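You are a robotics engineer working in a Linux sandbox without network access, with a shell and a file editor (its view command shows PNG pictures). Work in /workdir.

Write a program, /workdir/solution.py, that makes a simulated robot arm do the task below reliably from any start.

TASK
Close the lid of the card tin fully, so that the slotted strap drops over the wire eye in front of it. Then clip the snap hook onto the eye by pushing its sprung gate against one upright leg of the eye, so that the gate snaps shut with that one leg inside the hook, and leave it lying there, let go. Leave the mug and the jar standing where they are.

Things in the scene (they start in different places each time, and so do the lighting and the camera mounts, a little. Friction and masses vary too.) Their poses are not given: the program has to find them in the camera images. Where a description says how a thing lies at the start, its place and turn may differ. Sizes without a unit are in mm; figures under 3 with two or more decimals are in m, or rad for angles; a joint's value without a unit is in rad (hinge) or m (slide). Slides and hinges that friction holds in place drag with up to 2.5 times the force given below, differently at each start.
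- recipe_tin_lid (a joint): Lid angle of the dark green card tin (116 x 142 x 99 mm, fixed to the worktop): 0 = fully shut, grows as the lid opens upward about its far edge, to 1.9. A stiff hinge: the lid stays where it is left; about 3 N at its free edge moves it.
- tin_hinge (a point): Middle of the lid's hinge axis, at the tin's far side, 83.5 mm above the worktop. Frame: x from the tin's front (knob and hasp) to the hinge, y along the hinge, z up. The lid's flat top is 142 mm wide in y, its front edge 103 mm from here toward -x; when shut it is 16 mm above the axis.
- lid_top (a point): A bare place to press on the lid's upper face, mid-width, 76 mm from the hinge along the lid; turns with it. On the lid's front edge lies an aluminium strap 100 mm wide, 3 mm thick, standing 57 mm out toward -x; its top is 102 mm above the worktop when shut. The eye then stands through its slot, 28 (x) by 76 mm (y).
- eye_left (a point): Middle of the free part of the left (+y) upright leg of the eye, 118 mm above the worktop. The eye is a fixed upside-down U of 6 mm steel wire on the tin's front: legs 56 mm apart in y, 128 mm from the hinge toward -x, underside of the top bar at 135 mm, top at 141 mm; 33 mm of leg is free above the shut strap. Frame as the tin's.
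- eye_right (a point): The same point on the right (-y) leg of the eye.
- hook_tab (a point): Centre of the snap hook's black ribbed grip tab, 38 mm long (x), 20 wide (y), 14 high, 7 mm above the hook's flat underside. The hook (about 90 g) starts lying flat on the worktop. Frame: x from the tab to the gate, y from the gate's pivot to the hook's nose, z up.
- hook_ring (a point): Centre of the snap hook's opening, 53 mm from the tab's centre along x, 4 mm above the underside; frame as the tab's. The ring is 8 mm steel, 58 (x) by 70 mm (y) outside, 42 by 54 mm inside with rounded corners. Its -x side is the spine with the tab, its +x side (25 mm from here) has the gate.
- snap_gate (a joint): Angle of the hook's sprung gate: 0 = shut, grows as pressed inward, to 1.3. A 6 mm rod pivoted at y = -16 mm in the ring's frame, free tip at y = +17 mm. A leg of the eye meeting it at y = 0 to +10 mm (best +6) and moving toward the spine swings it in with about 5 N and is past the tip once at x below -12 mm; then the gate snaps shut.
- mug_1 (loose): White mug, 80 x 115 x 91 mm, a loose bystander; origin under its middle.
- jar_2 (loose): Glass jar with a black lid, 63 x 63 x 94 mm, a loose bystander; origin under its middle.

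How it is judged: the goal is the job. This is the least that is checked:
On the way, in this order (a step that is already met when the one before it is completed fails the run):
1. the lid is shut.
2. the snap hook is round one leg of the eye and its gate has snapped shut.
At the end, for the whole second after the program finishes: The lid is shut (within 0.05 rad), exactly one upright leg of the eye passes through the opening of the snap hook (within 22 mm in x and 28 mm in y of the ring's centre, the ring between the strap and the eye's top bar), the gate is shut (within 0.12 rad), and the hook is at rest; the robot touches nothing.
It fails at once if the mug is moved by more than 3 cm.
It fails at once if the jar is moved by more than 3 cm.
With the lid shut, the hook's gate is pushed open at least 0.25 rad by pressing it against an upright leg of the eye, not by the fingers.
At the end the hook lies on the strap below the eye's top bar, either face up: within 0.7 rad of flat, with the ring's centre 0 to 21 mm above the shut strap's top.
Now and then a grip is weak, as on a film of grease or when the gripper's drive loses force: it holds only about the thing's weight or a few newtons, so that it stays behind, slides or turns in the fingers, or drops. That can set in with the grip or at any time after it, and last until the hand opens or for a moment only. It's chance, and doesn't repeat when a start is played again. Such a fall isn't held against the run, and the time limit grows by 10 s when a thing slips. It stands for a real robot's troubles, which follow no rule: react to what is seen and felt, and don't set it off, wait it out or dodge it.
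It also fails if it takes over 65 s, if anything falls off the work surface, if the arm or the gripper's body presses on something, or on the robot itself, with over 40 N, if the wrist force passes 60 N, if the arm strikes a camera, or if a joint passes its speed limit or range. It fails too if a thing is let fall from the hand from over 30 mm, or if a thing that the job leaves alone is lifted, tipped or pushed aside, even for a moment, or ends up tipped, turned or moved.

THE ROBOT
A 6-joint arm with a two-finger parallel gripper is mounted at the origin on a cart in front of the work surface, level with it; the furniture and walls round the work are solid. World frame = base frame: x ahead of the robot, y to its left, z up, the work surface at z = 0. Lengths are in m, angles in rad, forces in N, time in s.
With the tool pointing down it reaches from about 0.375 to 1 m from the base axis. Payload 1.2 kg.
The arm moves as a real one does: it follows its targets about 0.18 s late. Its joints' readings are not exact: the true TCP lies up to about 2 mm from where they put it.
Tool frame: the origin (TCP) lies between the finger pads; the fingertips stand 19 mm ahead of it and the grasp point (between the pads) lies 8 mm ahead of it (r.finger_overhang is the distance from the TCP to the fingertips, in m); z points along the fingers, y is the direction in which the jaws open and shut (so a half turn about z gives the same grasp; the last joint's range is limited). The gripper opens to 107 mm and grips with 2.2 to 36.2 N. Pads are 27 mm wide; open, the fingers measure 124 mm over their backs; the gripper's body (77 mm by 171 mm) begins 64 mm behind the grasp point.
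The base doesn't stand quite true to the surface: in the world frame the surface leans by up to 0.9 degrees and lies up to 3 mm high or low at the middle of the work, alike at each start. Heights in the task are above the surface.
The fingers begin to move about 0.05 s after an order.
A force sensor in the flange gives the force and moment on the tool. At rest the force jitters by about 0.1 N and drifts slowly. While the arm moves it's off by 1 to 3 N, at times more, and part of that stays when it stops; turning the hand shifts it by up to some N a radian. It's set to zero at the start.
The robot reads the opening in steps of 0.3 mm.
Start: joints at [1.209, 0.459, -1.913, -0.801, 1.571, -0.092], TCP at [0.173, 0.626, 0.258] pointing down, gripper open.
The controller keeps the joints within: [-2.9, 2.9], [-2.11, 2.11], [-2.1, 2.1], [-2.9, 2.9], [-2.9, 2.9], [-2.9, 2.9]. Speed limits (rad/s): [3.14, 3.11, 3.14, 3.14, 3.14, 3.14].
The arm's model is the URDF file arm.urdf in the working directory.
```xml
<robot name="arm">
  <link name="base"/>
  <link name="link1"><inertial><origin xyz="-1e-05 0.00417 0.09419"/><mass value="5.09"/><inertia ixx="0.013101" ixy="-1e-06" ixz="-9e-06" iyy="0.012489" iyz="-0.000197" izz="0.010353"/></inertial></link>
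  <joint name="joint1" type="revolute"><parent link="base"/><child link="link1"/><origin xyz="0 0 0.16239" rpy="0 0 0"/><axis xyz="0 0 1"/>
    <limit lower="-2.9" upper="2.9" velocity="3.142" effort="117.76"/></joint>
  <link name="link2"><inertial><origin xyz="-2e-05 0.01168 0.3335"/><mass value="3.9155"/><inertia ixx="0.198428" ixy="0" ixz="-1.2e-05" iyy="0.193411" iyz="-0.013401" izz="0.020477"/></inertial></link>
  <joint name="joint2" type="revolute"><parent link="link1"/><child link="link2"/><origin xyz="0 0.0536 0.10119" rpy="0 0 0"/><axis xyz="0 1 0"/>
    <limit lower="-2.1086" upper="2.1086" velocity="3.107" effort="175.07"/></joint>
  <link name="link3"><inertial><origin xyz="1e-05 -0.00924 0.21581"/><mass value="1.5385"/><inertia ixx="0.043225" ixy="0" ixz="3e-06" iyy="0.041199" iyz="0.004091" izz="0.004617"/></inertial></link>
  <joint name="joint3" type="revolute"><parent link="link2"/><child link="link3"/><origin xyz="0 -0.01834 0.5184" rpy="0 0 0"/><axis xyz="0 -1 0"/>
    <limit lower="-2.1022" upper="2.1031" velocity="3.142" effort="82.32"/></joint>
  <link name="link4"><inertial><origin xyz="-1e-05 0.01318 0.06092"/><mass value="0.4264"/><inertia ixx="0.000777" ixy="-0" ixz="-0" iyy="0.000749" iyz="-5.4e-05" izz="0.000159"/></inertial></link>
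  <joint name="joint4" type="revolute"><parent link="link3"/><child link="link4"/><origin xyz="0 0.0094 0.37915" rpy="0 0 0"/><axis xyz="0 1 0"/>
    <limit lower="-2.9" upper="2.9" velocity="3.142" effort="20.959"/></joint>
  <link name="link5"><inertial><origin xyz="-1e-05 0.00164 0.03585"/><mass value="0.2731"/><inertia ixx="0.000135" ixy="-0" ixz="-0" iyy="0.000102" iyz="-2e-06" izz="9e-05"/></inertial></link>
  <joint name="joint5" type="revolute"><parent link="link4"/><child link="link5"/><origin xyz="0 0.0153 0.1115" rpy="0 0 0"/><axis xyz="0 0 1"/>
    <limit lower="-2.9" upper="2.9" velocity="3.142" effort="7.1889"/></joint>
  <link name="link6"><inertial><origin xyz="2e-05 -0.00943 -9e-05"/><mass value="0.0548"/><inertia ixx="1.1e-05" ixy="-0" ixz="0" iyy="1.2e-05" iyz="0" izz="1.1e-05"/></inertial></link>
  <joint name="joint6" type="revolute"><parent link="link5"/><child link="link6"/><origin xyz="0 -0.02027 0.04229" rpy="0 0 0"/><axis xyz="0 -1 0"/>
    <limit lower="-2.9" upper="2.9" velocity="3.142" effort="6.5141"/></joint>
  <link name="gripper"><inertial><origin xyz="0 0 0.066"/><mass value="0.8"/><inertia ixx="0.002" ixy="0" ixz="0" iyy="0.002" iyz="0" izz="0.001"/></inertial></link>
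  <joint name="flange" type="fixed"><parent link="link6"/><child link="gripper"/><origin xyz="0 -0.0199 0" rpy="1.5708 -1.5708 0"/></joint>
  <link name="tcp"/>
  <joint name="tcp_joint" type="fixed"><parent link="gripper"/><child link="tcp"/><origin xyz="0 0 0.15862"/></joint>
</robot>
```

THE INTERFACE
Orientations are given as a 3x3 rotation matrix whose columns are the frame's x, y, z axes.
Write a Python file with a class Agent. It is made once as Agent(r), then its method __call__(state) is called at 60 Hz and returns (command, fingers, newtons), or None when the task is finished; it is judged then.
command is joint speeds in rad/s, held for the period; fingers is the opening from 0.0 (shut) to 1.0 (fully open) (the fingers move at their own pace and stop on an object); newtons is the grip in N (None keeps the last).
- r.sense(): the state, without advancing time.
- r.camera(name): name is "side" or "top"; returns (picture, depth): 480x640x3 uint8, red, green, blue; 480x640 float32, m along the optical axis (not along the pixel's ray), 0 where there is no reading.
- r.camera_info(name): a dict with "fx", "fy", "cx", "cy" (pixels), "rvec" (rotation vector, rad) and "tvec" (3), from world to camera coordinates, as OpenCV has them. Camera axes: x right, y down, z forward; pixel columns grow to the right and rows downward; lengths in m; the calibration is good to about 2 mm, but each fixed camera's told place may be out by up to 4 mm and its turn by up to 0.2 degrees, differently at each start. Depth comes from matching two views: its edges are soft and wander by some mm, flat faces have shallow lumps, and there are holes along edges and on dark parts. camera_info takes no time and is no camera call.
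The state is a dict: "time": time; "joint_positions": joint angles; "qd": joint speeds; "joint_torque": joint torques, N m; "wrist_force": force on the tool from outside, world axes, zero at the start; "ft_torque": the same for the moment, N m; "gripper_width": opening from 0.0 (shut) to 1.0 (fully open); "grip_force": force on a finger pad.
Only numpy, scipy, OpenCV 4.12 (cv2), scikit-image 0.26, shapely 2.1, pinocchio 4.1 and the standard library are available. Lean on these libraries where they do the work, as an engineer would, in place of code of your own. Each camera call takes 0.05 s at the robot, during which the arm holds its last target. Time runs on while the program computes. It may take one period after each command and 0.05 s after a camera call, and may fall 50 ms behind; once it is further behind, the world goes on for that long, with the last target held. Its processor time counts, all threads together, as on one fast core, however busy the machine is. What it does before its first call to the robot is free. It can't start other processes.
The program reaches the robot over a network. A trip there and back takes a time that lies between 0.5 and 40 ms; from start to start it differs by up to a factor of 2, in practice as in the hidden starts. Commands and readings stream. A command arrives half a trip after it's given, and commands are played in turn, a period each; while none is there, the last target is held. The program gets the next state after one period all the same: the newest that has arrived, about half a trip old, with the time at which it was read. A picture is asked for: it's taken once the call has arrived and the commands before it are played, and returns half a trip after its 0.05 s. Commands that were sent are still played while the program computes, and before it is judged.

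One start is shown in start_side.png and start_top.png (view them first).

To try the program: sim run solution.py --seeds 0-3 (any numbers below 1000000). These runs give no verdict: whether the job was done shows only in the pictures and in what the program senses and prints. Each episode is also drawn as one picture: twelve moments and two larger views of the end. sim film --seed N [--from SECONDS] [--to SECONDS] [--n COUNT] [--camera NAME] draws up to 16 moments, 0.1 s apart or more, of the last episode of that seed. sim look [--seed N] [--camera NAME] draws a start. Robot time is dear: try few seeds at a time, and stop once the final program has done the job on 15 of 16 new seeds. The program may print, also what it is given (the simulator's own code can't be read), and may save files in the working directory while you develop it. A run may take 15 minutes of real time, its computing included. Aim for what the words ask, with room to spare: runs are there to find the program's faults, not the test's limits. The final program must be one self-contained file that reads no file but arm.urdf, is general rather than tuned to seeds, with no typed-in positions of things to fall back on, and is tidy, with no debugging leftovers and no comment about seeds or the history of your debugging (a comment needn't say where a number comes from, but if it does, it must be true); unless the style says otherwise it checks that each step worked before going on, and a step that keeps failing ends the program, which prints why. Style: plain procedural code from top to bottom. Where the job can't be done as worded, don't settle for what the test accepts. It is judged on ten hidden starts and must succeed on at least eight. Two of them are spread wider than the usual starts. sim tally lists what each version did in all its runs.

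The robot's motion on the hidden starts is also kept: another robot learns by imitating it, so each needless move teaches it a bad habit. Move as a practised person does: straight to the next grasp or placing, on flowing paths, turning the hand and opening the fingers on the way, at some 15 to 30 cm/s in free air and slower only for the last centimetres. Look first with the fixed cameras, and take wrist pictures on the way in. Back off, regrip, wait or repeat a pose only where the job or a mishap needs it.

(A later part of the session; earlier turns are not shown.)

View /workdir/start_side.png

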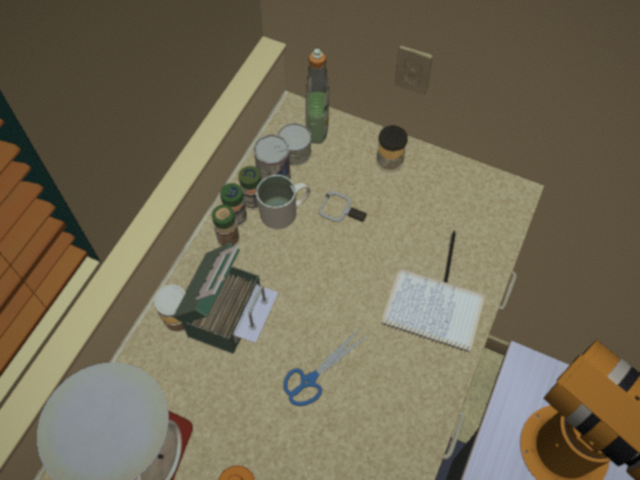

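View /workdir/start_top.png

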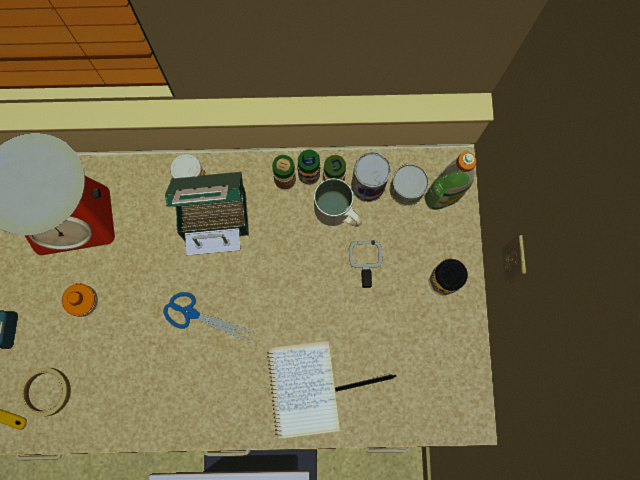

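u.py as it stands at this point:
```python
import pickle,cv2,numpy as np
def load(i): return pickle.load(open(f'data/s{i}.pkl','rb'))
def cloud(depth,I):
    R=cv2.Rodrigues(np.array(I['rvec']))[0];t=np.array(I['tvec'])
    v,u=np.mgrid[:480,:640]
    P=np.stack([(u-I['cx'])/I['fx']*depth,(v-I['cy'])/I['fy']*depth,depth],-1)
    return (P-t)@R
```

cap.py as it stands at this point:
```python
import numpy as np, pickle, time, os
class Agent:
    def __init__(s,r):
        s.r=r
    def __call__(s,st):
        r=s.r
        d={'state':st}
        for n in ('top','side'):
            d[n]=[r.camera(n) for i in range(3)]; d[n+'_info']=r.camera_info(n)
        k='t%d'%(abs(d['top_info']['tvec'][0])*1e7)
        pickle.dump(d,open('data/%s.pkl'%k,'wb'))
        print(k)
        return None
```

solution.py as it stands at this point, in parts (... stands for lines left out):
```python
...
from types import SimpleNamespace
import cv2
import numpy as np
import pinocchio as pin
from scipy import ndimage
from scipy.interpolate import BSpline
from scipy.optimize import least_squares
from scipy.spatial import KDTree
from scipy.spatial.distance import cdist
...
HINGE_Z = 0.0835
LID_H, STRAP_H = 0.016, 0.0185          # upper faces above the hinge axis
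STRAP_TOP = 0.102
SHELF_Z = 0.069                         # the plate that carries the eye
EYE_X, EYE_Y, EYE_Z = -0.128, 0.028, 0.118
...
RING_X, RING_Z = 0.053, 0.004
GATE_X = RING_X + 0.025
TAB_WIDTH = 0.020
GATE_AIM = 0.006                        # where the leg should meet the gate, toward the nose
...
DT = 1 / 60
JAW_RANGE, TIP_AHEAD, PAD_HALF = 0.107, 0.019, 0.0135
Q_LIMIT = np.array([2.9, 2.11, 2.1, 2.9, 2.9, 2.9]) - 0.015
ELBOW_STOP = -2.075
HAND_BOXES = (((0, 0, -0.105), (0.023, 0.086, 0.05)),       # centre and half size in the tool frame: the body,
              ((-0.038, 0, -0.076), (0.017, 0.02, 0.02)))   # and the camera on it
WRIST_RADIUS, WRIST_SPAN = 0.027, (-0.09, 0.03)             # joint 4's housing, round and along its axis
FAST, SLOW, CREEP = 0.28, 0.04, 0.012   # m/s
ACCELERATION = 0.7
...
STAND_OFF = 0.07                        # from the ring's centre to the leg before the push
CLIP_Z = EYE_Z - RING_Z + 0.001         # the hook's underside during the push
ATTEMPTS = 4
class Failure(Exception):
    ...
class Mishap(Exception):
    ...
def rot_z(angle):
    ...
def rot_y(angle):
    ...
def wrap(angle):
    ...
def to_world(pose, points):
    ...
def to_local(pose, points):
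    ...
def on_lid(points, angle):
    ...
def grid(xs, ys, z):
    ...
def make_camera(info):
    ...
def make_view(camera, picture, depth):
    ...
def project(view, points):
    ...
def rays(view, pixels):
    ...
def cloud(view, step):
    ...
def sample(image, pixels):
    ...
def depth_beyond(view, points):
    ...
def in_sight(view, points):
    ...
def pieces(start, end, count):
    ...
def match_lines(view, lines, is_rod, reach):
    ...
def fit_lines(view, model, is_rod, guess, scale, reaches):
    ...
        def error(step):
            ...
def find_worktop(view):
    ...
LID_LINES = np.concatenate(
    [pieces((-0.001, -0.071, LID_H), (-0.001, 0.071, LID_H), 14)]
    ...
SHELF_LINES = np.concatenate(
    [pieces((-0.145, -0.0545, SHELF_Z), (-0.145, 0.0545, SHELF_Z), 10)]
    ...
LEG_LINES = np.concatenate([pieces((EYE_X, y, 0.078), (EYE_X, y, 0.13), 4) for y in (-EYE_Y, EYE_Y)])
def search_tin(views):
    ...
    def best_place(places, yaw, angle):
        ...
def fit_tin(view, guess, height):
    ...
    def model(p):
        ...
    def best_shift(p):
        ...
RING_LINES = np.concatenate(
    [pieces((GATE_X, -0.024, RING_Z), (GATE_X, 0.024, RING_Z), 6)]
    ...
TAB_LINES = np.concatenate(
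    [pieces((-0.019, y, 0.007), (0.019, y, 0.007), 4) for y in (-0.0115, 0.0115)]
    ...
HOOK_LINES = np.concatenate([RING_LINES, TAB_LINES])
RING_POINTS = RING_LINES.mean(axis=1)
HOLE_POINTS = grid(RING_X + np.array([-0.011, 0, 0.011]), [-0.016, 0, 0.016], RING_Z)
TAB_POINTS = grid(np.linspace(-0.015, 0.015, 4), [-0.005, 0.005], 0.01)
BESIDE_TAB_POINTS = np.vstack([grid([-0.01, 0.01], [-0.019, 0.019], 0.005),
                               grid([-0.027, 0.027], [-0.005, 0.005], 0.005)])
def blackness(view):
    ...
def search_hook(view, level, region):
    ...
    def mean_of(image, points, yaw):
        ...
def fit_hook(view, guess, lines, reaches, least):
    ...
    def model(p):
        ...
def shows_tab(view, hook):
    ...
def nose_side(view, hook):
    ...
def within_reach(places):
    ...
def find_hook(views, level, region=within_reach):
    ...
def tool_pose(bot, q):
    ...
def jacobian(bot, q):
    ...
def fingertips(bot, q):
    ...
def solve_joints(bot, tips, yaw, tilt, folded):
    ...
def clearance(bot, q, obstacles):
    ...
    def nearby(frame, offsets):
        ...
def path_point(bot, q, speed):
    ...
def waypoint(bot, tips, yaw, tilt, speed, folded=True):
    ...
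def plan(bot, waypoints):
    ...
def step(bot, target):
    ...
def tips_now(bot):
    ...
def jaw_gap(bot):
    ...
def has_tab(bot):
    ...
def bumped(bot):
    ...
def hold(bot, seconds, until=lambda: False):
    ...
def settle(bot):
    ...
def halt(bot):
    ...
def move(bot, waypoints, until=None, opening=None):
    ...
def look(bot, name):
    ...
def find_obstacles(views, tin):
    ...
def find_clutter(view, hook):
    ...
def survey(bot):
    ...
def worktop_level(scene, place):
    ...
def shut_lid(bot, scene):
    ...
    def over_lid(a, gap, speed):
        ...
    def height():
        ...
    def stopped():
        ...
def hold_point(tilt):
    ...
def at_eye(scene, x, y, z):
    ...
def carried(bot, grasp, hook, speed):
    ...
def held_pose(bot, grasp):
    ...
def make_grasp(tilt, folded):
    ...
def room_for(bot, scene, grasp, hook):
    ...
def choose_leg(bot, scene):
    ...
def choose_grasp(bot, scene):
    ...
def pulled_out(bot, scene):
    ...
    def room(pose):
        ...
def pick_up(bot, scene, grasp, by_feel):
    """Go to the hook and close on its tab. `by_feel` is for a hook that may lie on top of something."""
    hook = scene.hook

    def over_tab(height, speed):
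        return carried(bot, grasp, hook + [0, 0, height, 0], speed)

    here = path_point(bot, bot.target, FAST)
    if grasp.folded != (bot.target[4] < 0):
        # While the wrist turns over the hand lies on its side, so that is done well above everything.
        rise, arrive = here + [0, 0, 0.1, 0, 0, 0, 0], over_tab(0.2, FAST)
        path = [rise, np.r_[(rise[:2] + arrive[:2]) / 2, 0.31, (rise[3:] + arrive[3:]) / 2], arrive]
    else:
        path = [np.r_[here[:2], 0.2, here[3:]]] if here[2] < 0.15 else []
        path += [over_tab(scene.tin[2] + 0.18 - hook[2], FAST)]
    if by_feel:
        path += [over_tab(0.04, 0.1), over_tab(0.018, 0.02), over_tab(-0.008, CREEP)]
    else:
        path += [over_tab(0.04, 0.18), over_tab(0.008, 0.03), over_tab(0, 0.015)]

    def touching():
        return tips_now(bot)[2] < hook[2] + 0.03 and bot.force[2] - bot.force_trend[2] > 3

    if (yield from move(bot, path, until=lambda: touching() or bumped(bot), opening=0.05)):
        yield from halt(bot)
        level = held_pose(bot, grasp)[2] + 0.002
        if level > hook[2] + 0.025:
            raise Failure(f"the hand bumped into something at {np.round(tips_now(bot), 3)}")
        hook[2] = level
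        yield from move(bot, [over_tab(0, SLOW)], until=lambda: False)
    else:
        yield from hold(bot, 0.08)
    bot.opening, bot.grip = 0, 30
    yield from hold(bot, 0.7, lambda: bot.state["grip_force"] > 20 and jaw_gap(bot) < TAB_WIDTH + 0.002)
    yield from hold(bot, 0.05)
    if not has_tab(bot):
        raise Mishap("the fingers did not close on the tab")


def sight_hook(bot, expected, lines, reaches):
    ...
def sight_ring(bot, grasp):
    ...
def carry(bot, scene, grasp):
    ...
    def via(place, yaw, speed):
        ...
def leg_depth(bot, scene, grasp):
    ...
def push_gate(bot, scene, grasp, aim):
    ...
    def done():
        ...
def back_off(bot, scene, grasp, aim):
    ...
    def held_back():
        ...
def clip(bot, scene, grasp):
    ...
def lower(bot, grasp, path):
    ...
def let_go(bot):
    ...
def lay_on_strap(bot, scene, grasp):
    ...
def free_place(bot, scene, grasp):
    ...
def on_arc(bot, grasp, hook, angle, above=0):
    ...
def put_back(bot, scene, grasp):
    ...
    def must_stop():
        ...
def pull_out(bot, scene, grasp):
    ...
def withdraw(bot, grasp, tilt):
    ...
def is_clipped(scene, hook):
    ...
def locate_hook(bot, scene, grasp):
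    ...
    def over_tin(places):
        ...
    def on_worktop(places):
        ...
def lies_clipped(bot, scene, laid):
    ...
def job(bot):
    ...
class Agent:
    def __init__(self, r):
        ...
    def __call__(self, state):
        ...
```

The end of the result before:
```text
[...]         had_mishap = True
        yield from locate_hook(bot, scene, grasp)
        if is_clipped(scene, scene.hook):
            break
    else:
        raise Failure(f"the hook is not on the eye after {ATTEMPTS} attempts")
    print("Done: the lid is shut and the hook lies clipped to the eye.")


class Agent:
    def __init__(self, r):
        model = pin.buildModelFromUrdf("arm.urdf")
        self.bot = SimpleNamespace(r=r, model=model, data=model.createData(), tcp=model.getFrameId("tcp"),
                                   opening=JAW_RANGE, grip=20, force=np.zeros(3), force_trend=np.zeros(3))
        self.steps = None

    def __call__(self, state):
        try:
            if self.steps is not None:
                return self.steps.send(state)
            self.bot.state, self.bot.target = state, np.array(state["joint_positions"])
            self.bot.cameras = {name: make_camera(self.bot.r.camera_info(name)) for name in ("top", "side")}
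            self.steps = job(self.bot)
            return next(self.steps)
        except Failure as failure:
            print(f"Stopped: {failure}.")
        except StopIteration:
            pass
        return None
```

```bash
cd /workdir; python3 - <<'E'
s=open('p2.py').read()
s=s.replace('''lambda: bot.state["grip_force"] > 20 and jaw_gap(bot) < TAB_WIDTH + 0.002)''','''lambda: jaw_gap(bot) < TAB_WIDTH + 0.002)''').replace('''    yield from hold(bot, 0.05)
    if not has_tab''','''    yield from hold(bot, 0.07)
    if not has_tab''')
open('p2.py','w').write(s)
E
mkdir -p looks; for s in $(seq 100 147); do p=$(sim look --seed $s --camera top | awk '{print $2}'); cp $p looks/$s.png; done; python3 - <<'E'
import cv2,numpy as np
T=[]
for s in range(100,148):
    im=cv2.imread(f'looks/{s}.png');o=cv2.resize(im[120:370,110:510],(320,200),interpolation=3);cv2.putText(o,str(s),(3,195),0,.6,(0,0,255),2);T.append(o)
cv2.imwrite('z.png',np.vstack([np.hstack(T[i:i+6]) for i in range(0,48,6)]))
E
```

View /workdir/z.png

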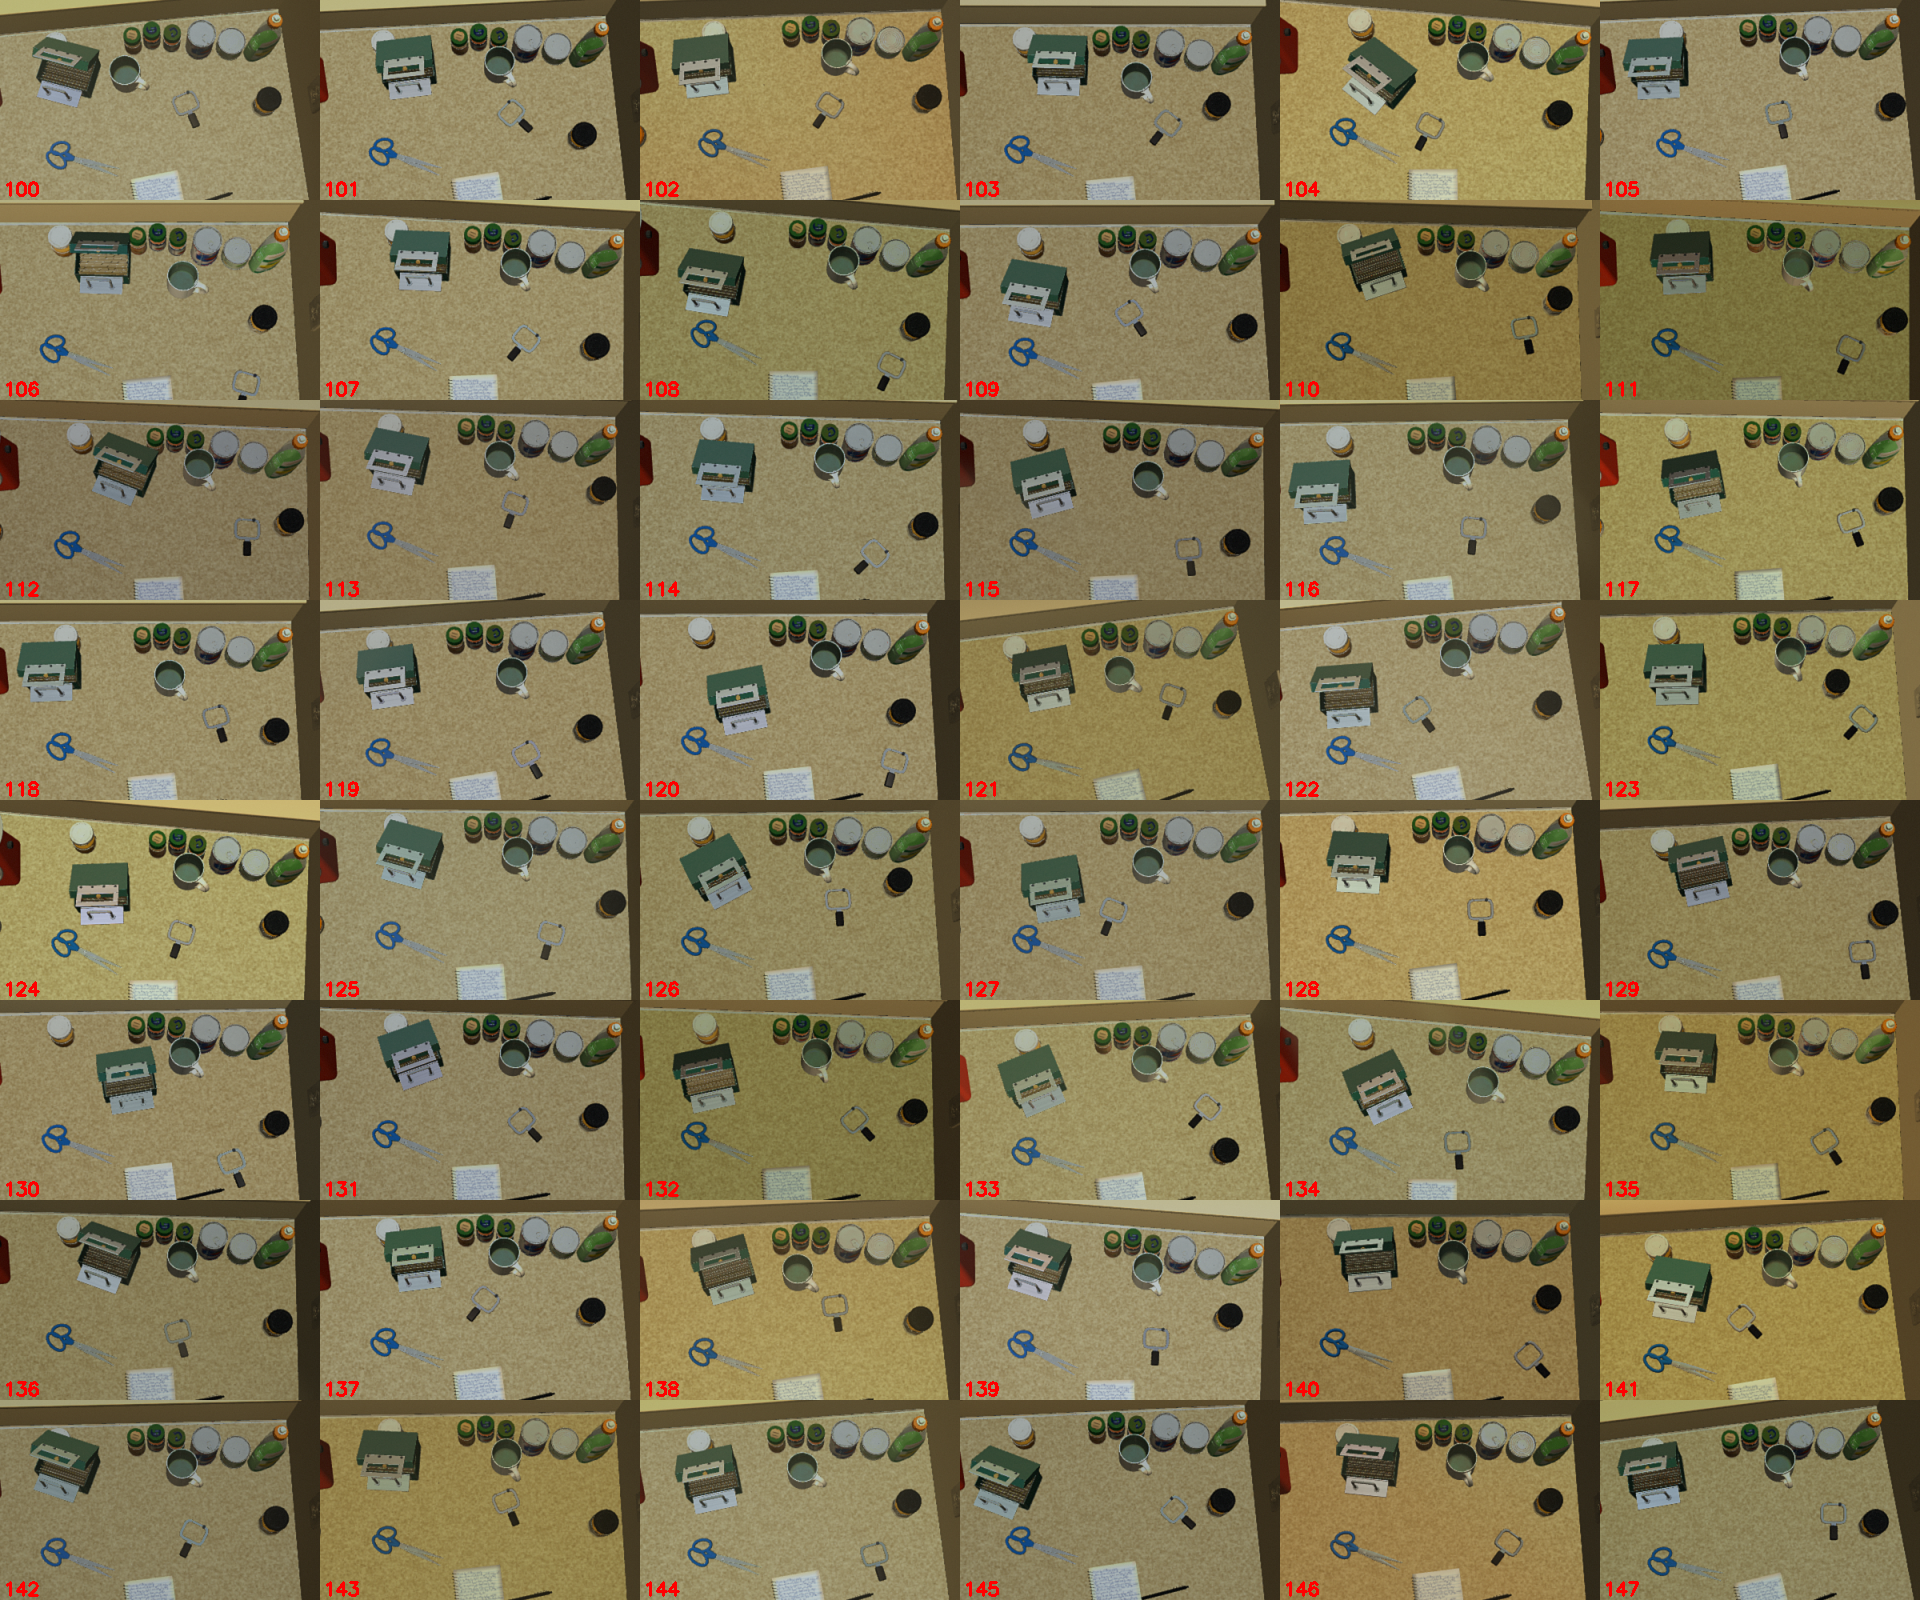

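```bash
cd /workdir; sed -i 's/for i in range(3)/for i in range(1)/' cap.py; sim run cap.py --seeds 104,106,108,110,111,112,117,120,121,125,129,132,136,138,140,145 > log.txt; awk '/^seed/{s=$2; sub(":","",s)} /^ +t[0-9]+/{print "mv data/"$1".pkl data/s"s".pkl"}' log.txt | sh
cat > g2.py <<'E'
exec(open('p1.py').read()+open('p2.py').read()+open('dbg.py').read())
from u import load
import sys
bot=Agent(None).bot;T=[]
for i in (104,106,108,110,111,112,117,120,121,125,129,132,136,138,140,145):
    e=load(i);bot.r=SimpleNamespace(camera=lambda n:e[n][0]);bot.cameras={n:make_camera(e[n+'_info']) for n in('top','side')}
    print(i,end=' ')
    try:
        sc=survey(bot);choose_leg(bot,sc);g=choose_grasp(bot,sc);print('      ',g.tilt,g.folded,sc.leg,round(room_for(bot,sc,g,sc.hook),4))
    except Failure as f: print('FAIL',f);continue
    for n in ('top','side'):
        v=look(bot,n);uv=project(v,to_world(sc.tin,np.concatenate([on_lid(LID_LINES,sc.lid_angle),SHELF_LINES,LEG_LINES])));c=np.maximum(uv.reshape(-1,2).mean(0).astype(int)-55,0)
        o=cv2.resize(e[n][0][0][c[1]:c[1]+110,c[0]:c[0]+110],None,fx=3,fy=3,interpolation=2)
        for s in ((uv-c+.5)*3-.5)[::2]: cv2.line(o,*map(tuple,(s*16).astype(int)),(255,0,0),1,16,4)
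        cv2.putText(o,str(i),(3,15),0,.6,(255,255,0),2);T.append(o)
while len(T)%6:T.append(T[0]*0)
cv2.imwrite('z.png',np.vstack([np.hstack(T[i:i+6]) for i in range(0,len(T),6)])[...,::-1])
E
python3 g2.py | sed 's/np.float64//g'
```

View /workdir/z.png

```text
104 survey [ 0.6645 -0.0169  0.     -0.5701] 0.6274 ((0.9150943396226415), (0.8867924528301887)) [ 0.4594 -0.1048  0.0021 -0.3717] 1 [-0.0068 -0.0081]
       0.26 True 1 0.0443
106 survey [ 0.7556 -0.0297  0.     -0.0121] 0.7334 ((0.6886792452830188), (0.6132075471698113)) [ 0.3365 -0.3902  0.0029 -0.2688] 1 [-0.     -0.0079]
       -0.6 False 1 0.0283
108 survey [ 0.6668  0.0808  0.     -0.0666] 0.716 ((0.9245283018867925), (0.8962264150943396)) [ 0.393  -0.3789  0.0043 -0.3732] 1 [-0.0036 -0.0073]
       -0.44999999999999996 False 1 0.0417
110 survey [0.7404 0.0271 0.     0.369 ] 0.9039 ((0.9528301886792453), (0.8584905660377359)) [ 0.4869 -0.407   0.0057  0.2097] 1 [-0.004  -0.0109]
       0.0 False 1 0.0351
111 survey [0.7423 0.0654 0.     0.1151] 0.5599 ((0.8584905660377359), (0.8773584905660378)) [ 0.4416 -0.3687  0.0042 -0.3477] 1 [-0.0027 -0.0078]
       0.5 True 1 0.0092
112 survey [ 0.7332 -0.0589  0.     -0.3267] 0.8146 ((0.8773584905660378), (0.8773584905660378)) [ 0.4893 -0.3761  0.0026 -0.0119] 1 [-0.0002 -0.008 ]
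FAIL there is no room to take the hook where it lies
117 survey [0.6722 0.042  0.     0.2146] 0.8389 ((0.8773584905660378), (0.8584905660377359)) [ 0.4843 -0.4041  0.0033  0.3747] 1 [-0.0033 -0.006 ]
       0.0 False 1 0.0144
120 survey [ 0.6339 -0.0119  0.      0.2043] 0.7711 ((0.9150943396226415), (0.9150943396226415)) [ 0.3694 -0.4138  0.0045 -0.2871] 1 [-0.002  -0.0097]
       -0.44999999999999996 False 1 0.0109
121 survey [0.7295 0.0161 0.     0.0707] 0.733 ((0.8584905660377359), (0.8962264150943396)) [ 0.5464 -0.3023  0.0029 -0.4487] 1 [-0.0026 -0.0075]
       0.26 True 1 0.0308
125 survey [ 0.7425  0.0293  0.     -0.2547] 0.4846 ((0.8962264150943396), (0.9245283018867925)) [ 0.4374 -0.3167  0.0028 -0.2961] 1 [-0.002  -0.0063]
       0.26 True 1 0.0278
129 survey [ 0.7344 -0.0039  0.      0.1866] 0.8318 ((0.9528301886792453), (0.8584905660377359)) [ 0.4005 -0.4268  0.0045  0.0638] 1 [-0.0032 -0.0082]
       -0.3 False 1 0.0205
132 survey [0.6799 0.082  0.     0.2567] 0.853 ((0.8773584905660378), (0.8490566037735849)) [ 0.4964 -0.3595  0.003   0.7706] 1 [-0.0004 -0.0067]
       -0.3 False 1 0.0178
136 survey [ 0.7444 -0.0371  0.     -0.3201] 0.9105 ((0.839622641509434), (0.8584905660377359)) [ 0.4549 -0.2257  0.0015  0.3209] 1 [-0.0022 -0.0047]
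       0.26 True 1 0.0952
138 survey [0.74   0.0426 0.     0.2496] 0.8481 ((0.8962264150943396), (0.8301886792452831)) [ 0.5335 -0.263   0.0032  0.1072] 1 [-0.002 -0.009]
       0.26 True 1 0.0748
140 survey [0.7453 0.0153 0.     0.0929] 0.8858 ((0.8584905660377359), (0.8584905660377359)) [ 0.3999 -0.4441  0.0049  0.7496] 1 [-0.0038 -0.0078]
FAIL there is no room to take the hook where it lies
145 survey [ 0.6748  0.1003  0.     -0.4133] 0.8528 ((0.9150943396226415), (0.8490566037735849)) [ 0.5016 -0.3527  0.0039  0.7475] 1 [-0.0056 -0.0066]
       -0.6 False 1 0.0207
```

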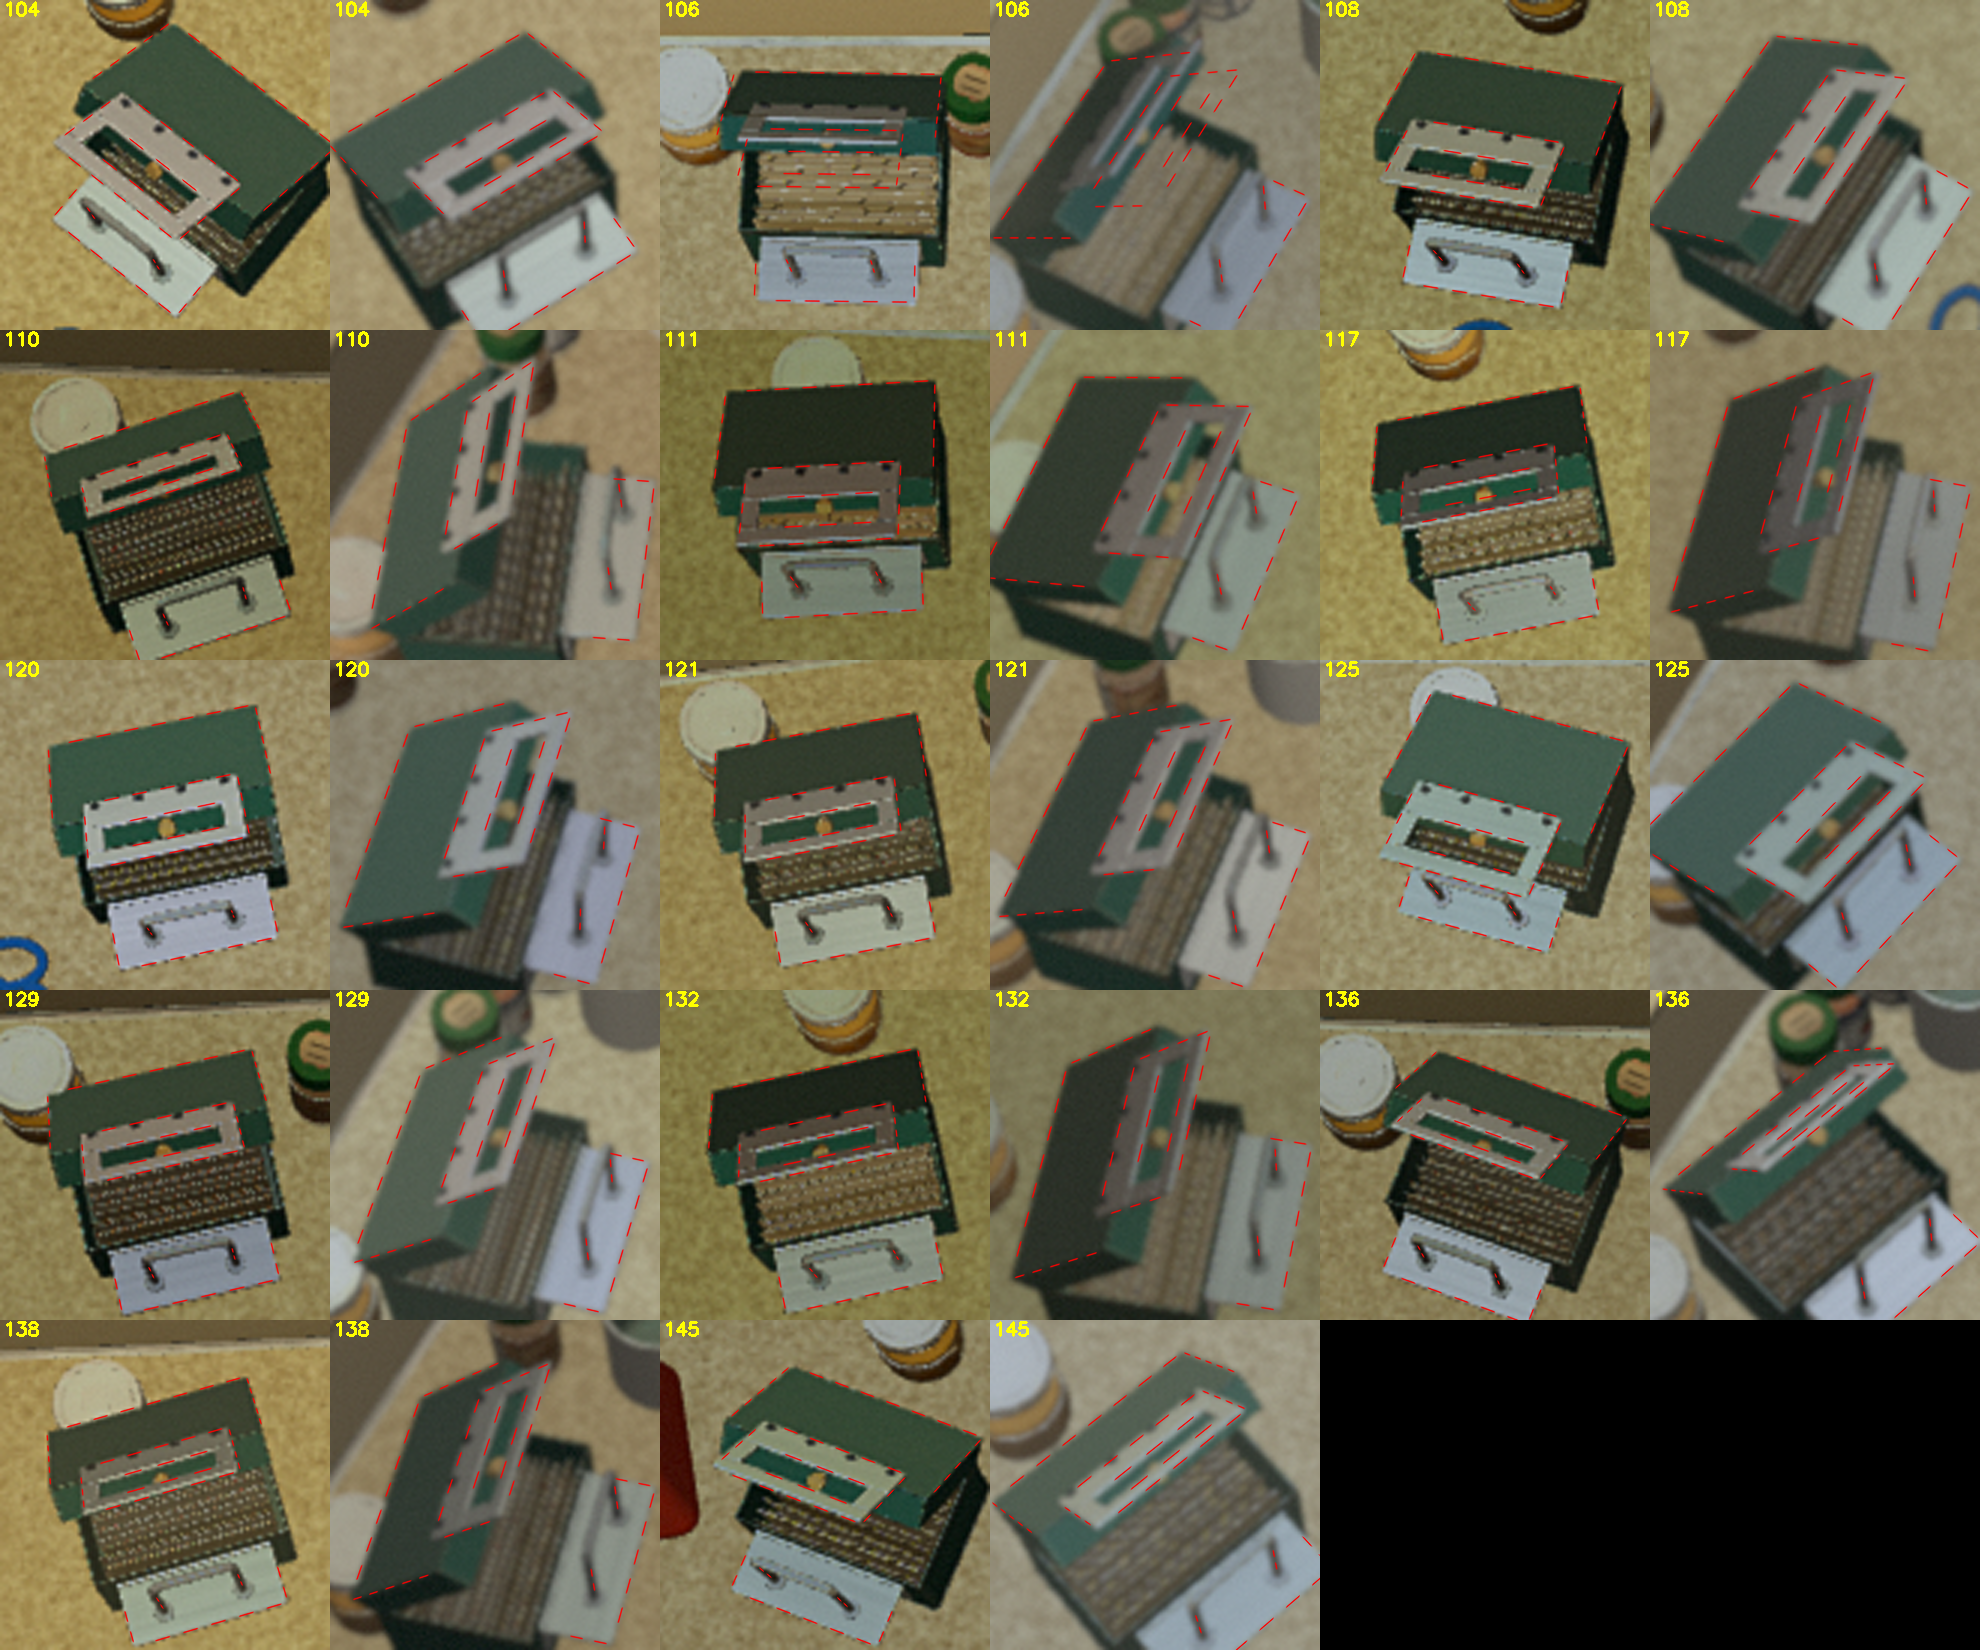

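```bash
cd /workdir; cat > g3.py <<'E'
exec(open('p1.py').read()+open('p2.py').read()+open('dbg.py').read())
from u import load
bot=Agent(None).bot;debug=lambda *a:None
for i in (106,108,110,111,112,117,120,129,132,140,145):
    e=load(i);bot.r=SimpleNamespace(camera=lambda n:e[n][0]);bot.cameras={n:make_camera(e[n+'_info']) for n in('top','side')}
    sc=survey(bot);print(i,sc.hook,pulled_out(bot,sc))
    for nm,off in (('tab',(0,0,0)),('left',(.051,.031,0)),('right',(.051,-.031,0))):
        o=[]
        for t in np.arange(.15,-.91,-.15):
            g=make_grasp(t,False);g.point=g.point+off;o.append(int(1e3*room_for(bot,sc,g,sc.hook)))
        print('   ',nm,o)
E
python3 g3.py
```

```text
106 [ 0.3365 -0.3902  0.0029 -0.2688] [ 0.4246 -0.3244  0.0023 -0.2688]
    tab [0, 0, 0, 0, 0, 28, 20, 20]
    left [0, 0, 0, 0, 50, 43, 22, 0]
    right [0, 0, 0, 0, 0, 0, 0, 0]
108 [ 0.393  -0.3789  0.0043 -0.3732] [ 0.4748 -0.3053  0.0035 -0.3732]
    tab [0, 0, 0, 0, 41, 30, 18, 0]
    left [0, 0, 0, 29, 13, 0, 0, 0]
    right [0, 0, 8, 2, 0, 0, 0, 0]
110 [ 0.4869 -0.407   0.0057  0.2097] [ 0.5632 -0.3278  0.0046  0.2097]
    tab [0, 35, 35, 22, 7, 0, 0, 0]
    left [0, 16, 11, 7, 1, 1, 1, 1]
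    right [6, 0, 0, 0, 0, 0, 0, 0]
111 [ 0.4416 -0.3687  0.0042 -0.3477] [ 0.5179 -0.2894  0.0034 -0.3477]
    tab [0, 0, 0, 57, 46, 26, 5, 0]
    left [0, 0, 30, 16, 2, 0, 0, 0]
    right [0, 29, 18, 10, 0, 0, 0, 0]
112 [ 0.4893 -0.3761  0.0026 -0.0119] [ 0.5624 -0.2938  0.0019 -0.0119]
    tab [0, 0, 2, 0, 0, 0, 0, 0]
    left [0, 8, 8, 8, 9, 11, 13, 1]
    right [0, 0, 0, 0, 0, 0, 0, 0]
117 [ 0.4843 -0.4041  0.0033  0.3747] [ 0.5328 -0.3537  0.0028  0.3747]
    tab [0, 14, 2, 0, 0, 0, 0, 0]
    left [0, 13, 13, 13, 13, 13, 17, 22]
    right [0, 0, 0, 0, 0, 0, 0, 0]
120 [ 0.3694 -0.4138  0.0045 -0.2871] [ 0.4565 -0.3465  0.0036 -0.2871]
    tab [0, 0, 0, 0, 10, 6, 0, 0]
    left [0, 0, 0, 29, 19, 8, 0, 0]
    right [0, 0, 0, 0, 0, 0, 0, 0]
129 [ 0.4005 -0.4268  0.0045  0.0638] [ 0.4548 -0.3826  0.004   0.0638]
    tab [0, 0, 0, 20, 20, 20, 6, 0]
    left [0, 0, 0, 5, 0, 0, 0, 0]
    right [0, 0, 0, 0, 0, 0, 0, 0]
132 [ 0.4964 -0.3595  0.003   0.7706] [ 0.5414 -0.3058  0.0026  0.7706]
    tab [0, 0, 0, 17, 26, 37, 47, 47]
    left [0, 0, 0, 0, 69, 57, 42, 22]
    right [25, 37, 44, 54, 48, 39, 16, 0]
140 [ 0.3999 -0.4441  0.0049  0.7496] [ 0.4675 -0.426   0.0045  0.7496]
    tab [0, 0, 0, 0, 0, 0, 0, 11]
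    left [0, 0, 0, 0, 0, 0, 0, 0]
    right [4, 20, 11, 0, 0, 0, 0, 0]
145 [ 0.5016 -0.3527  0.0039  0.7475] [ 0.5458 -0.2984  0.0033  0.7475]
    tab [0, 0, 0, 0, 9, 20, 31, 35]
    left [0, 0, 0, 0, 63, 49, 34, 18]
    right [8, 10, 18, 29, 42, 29, 6, 0]
```

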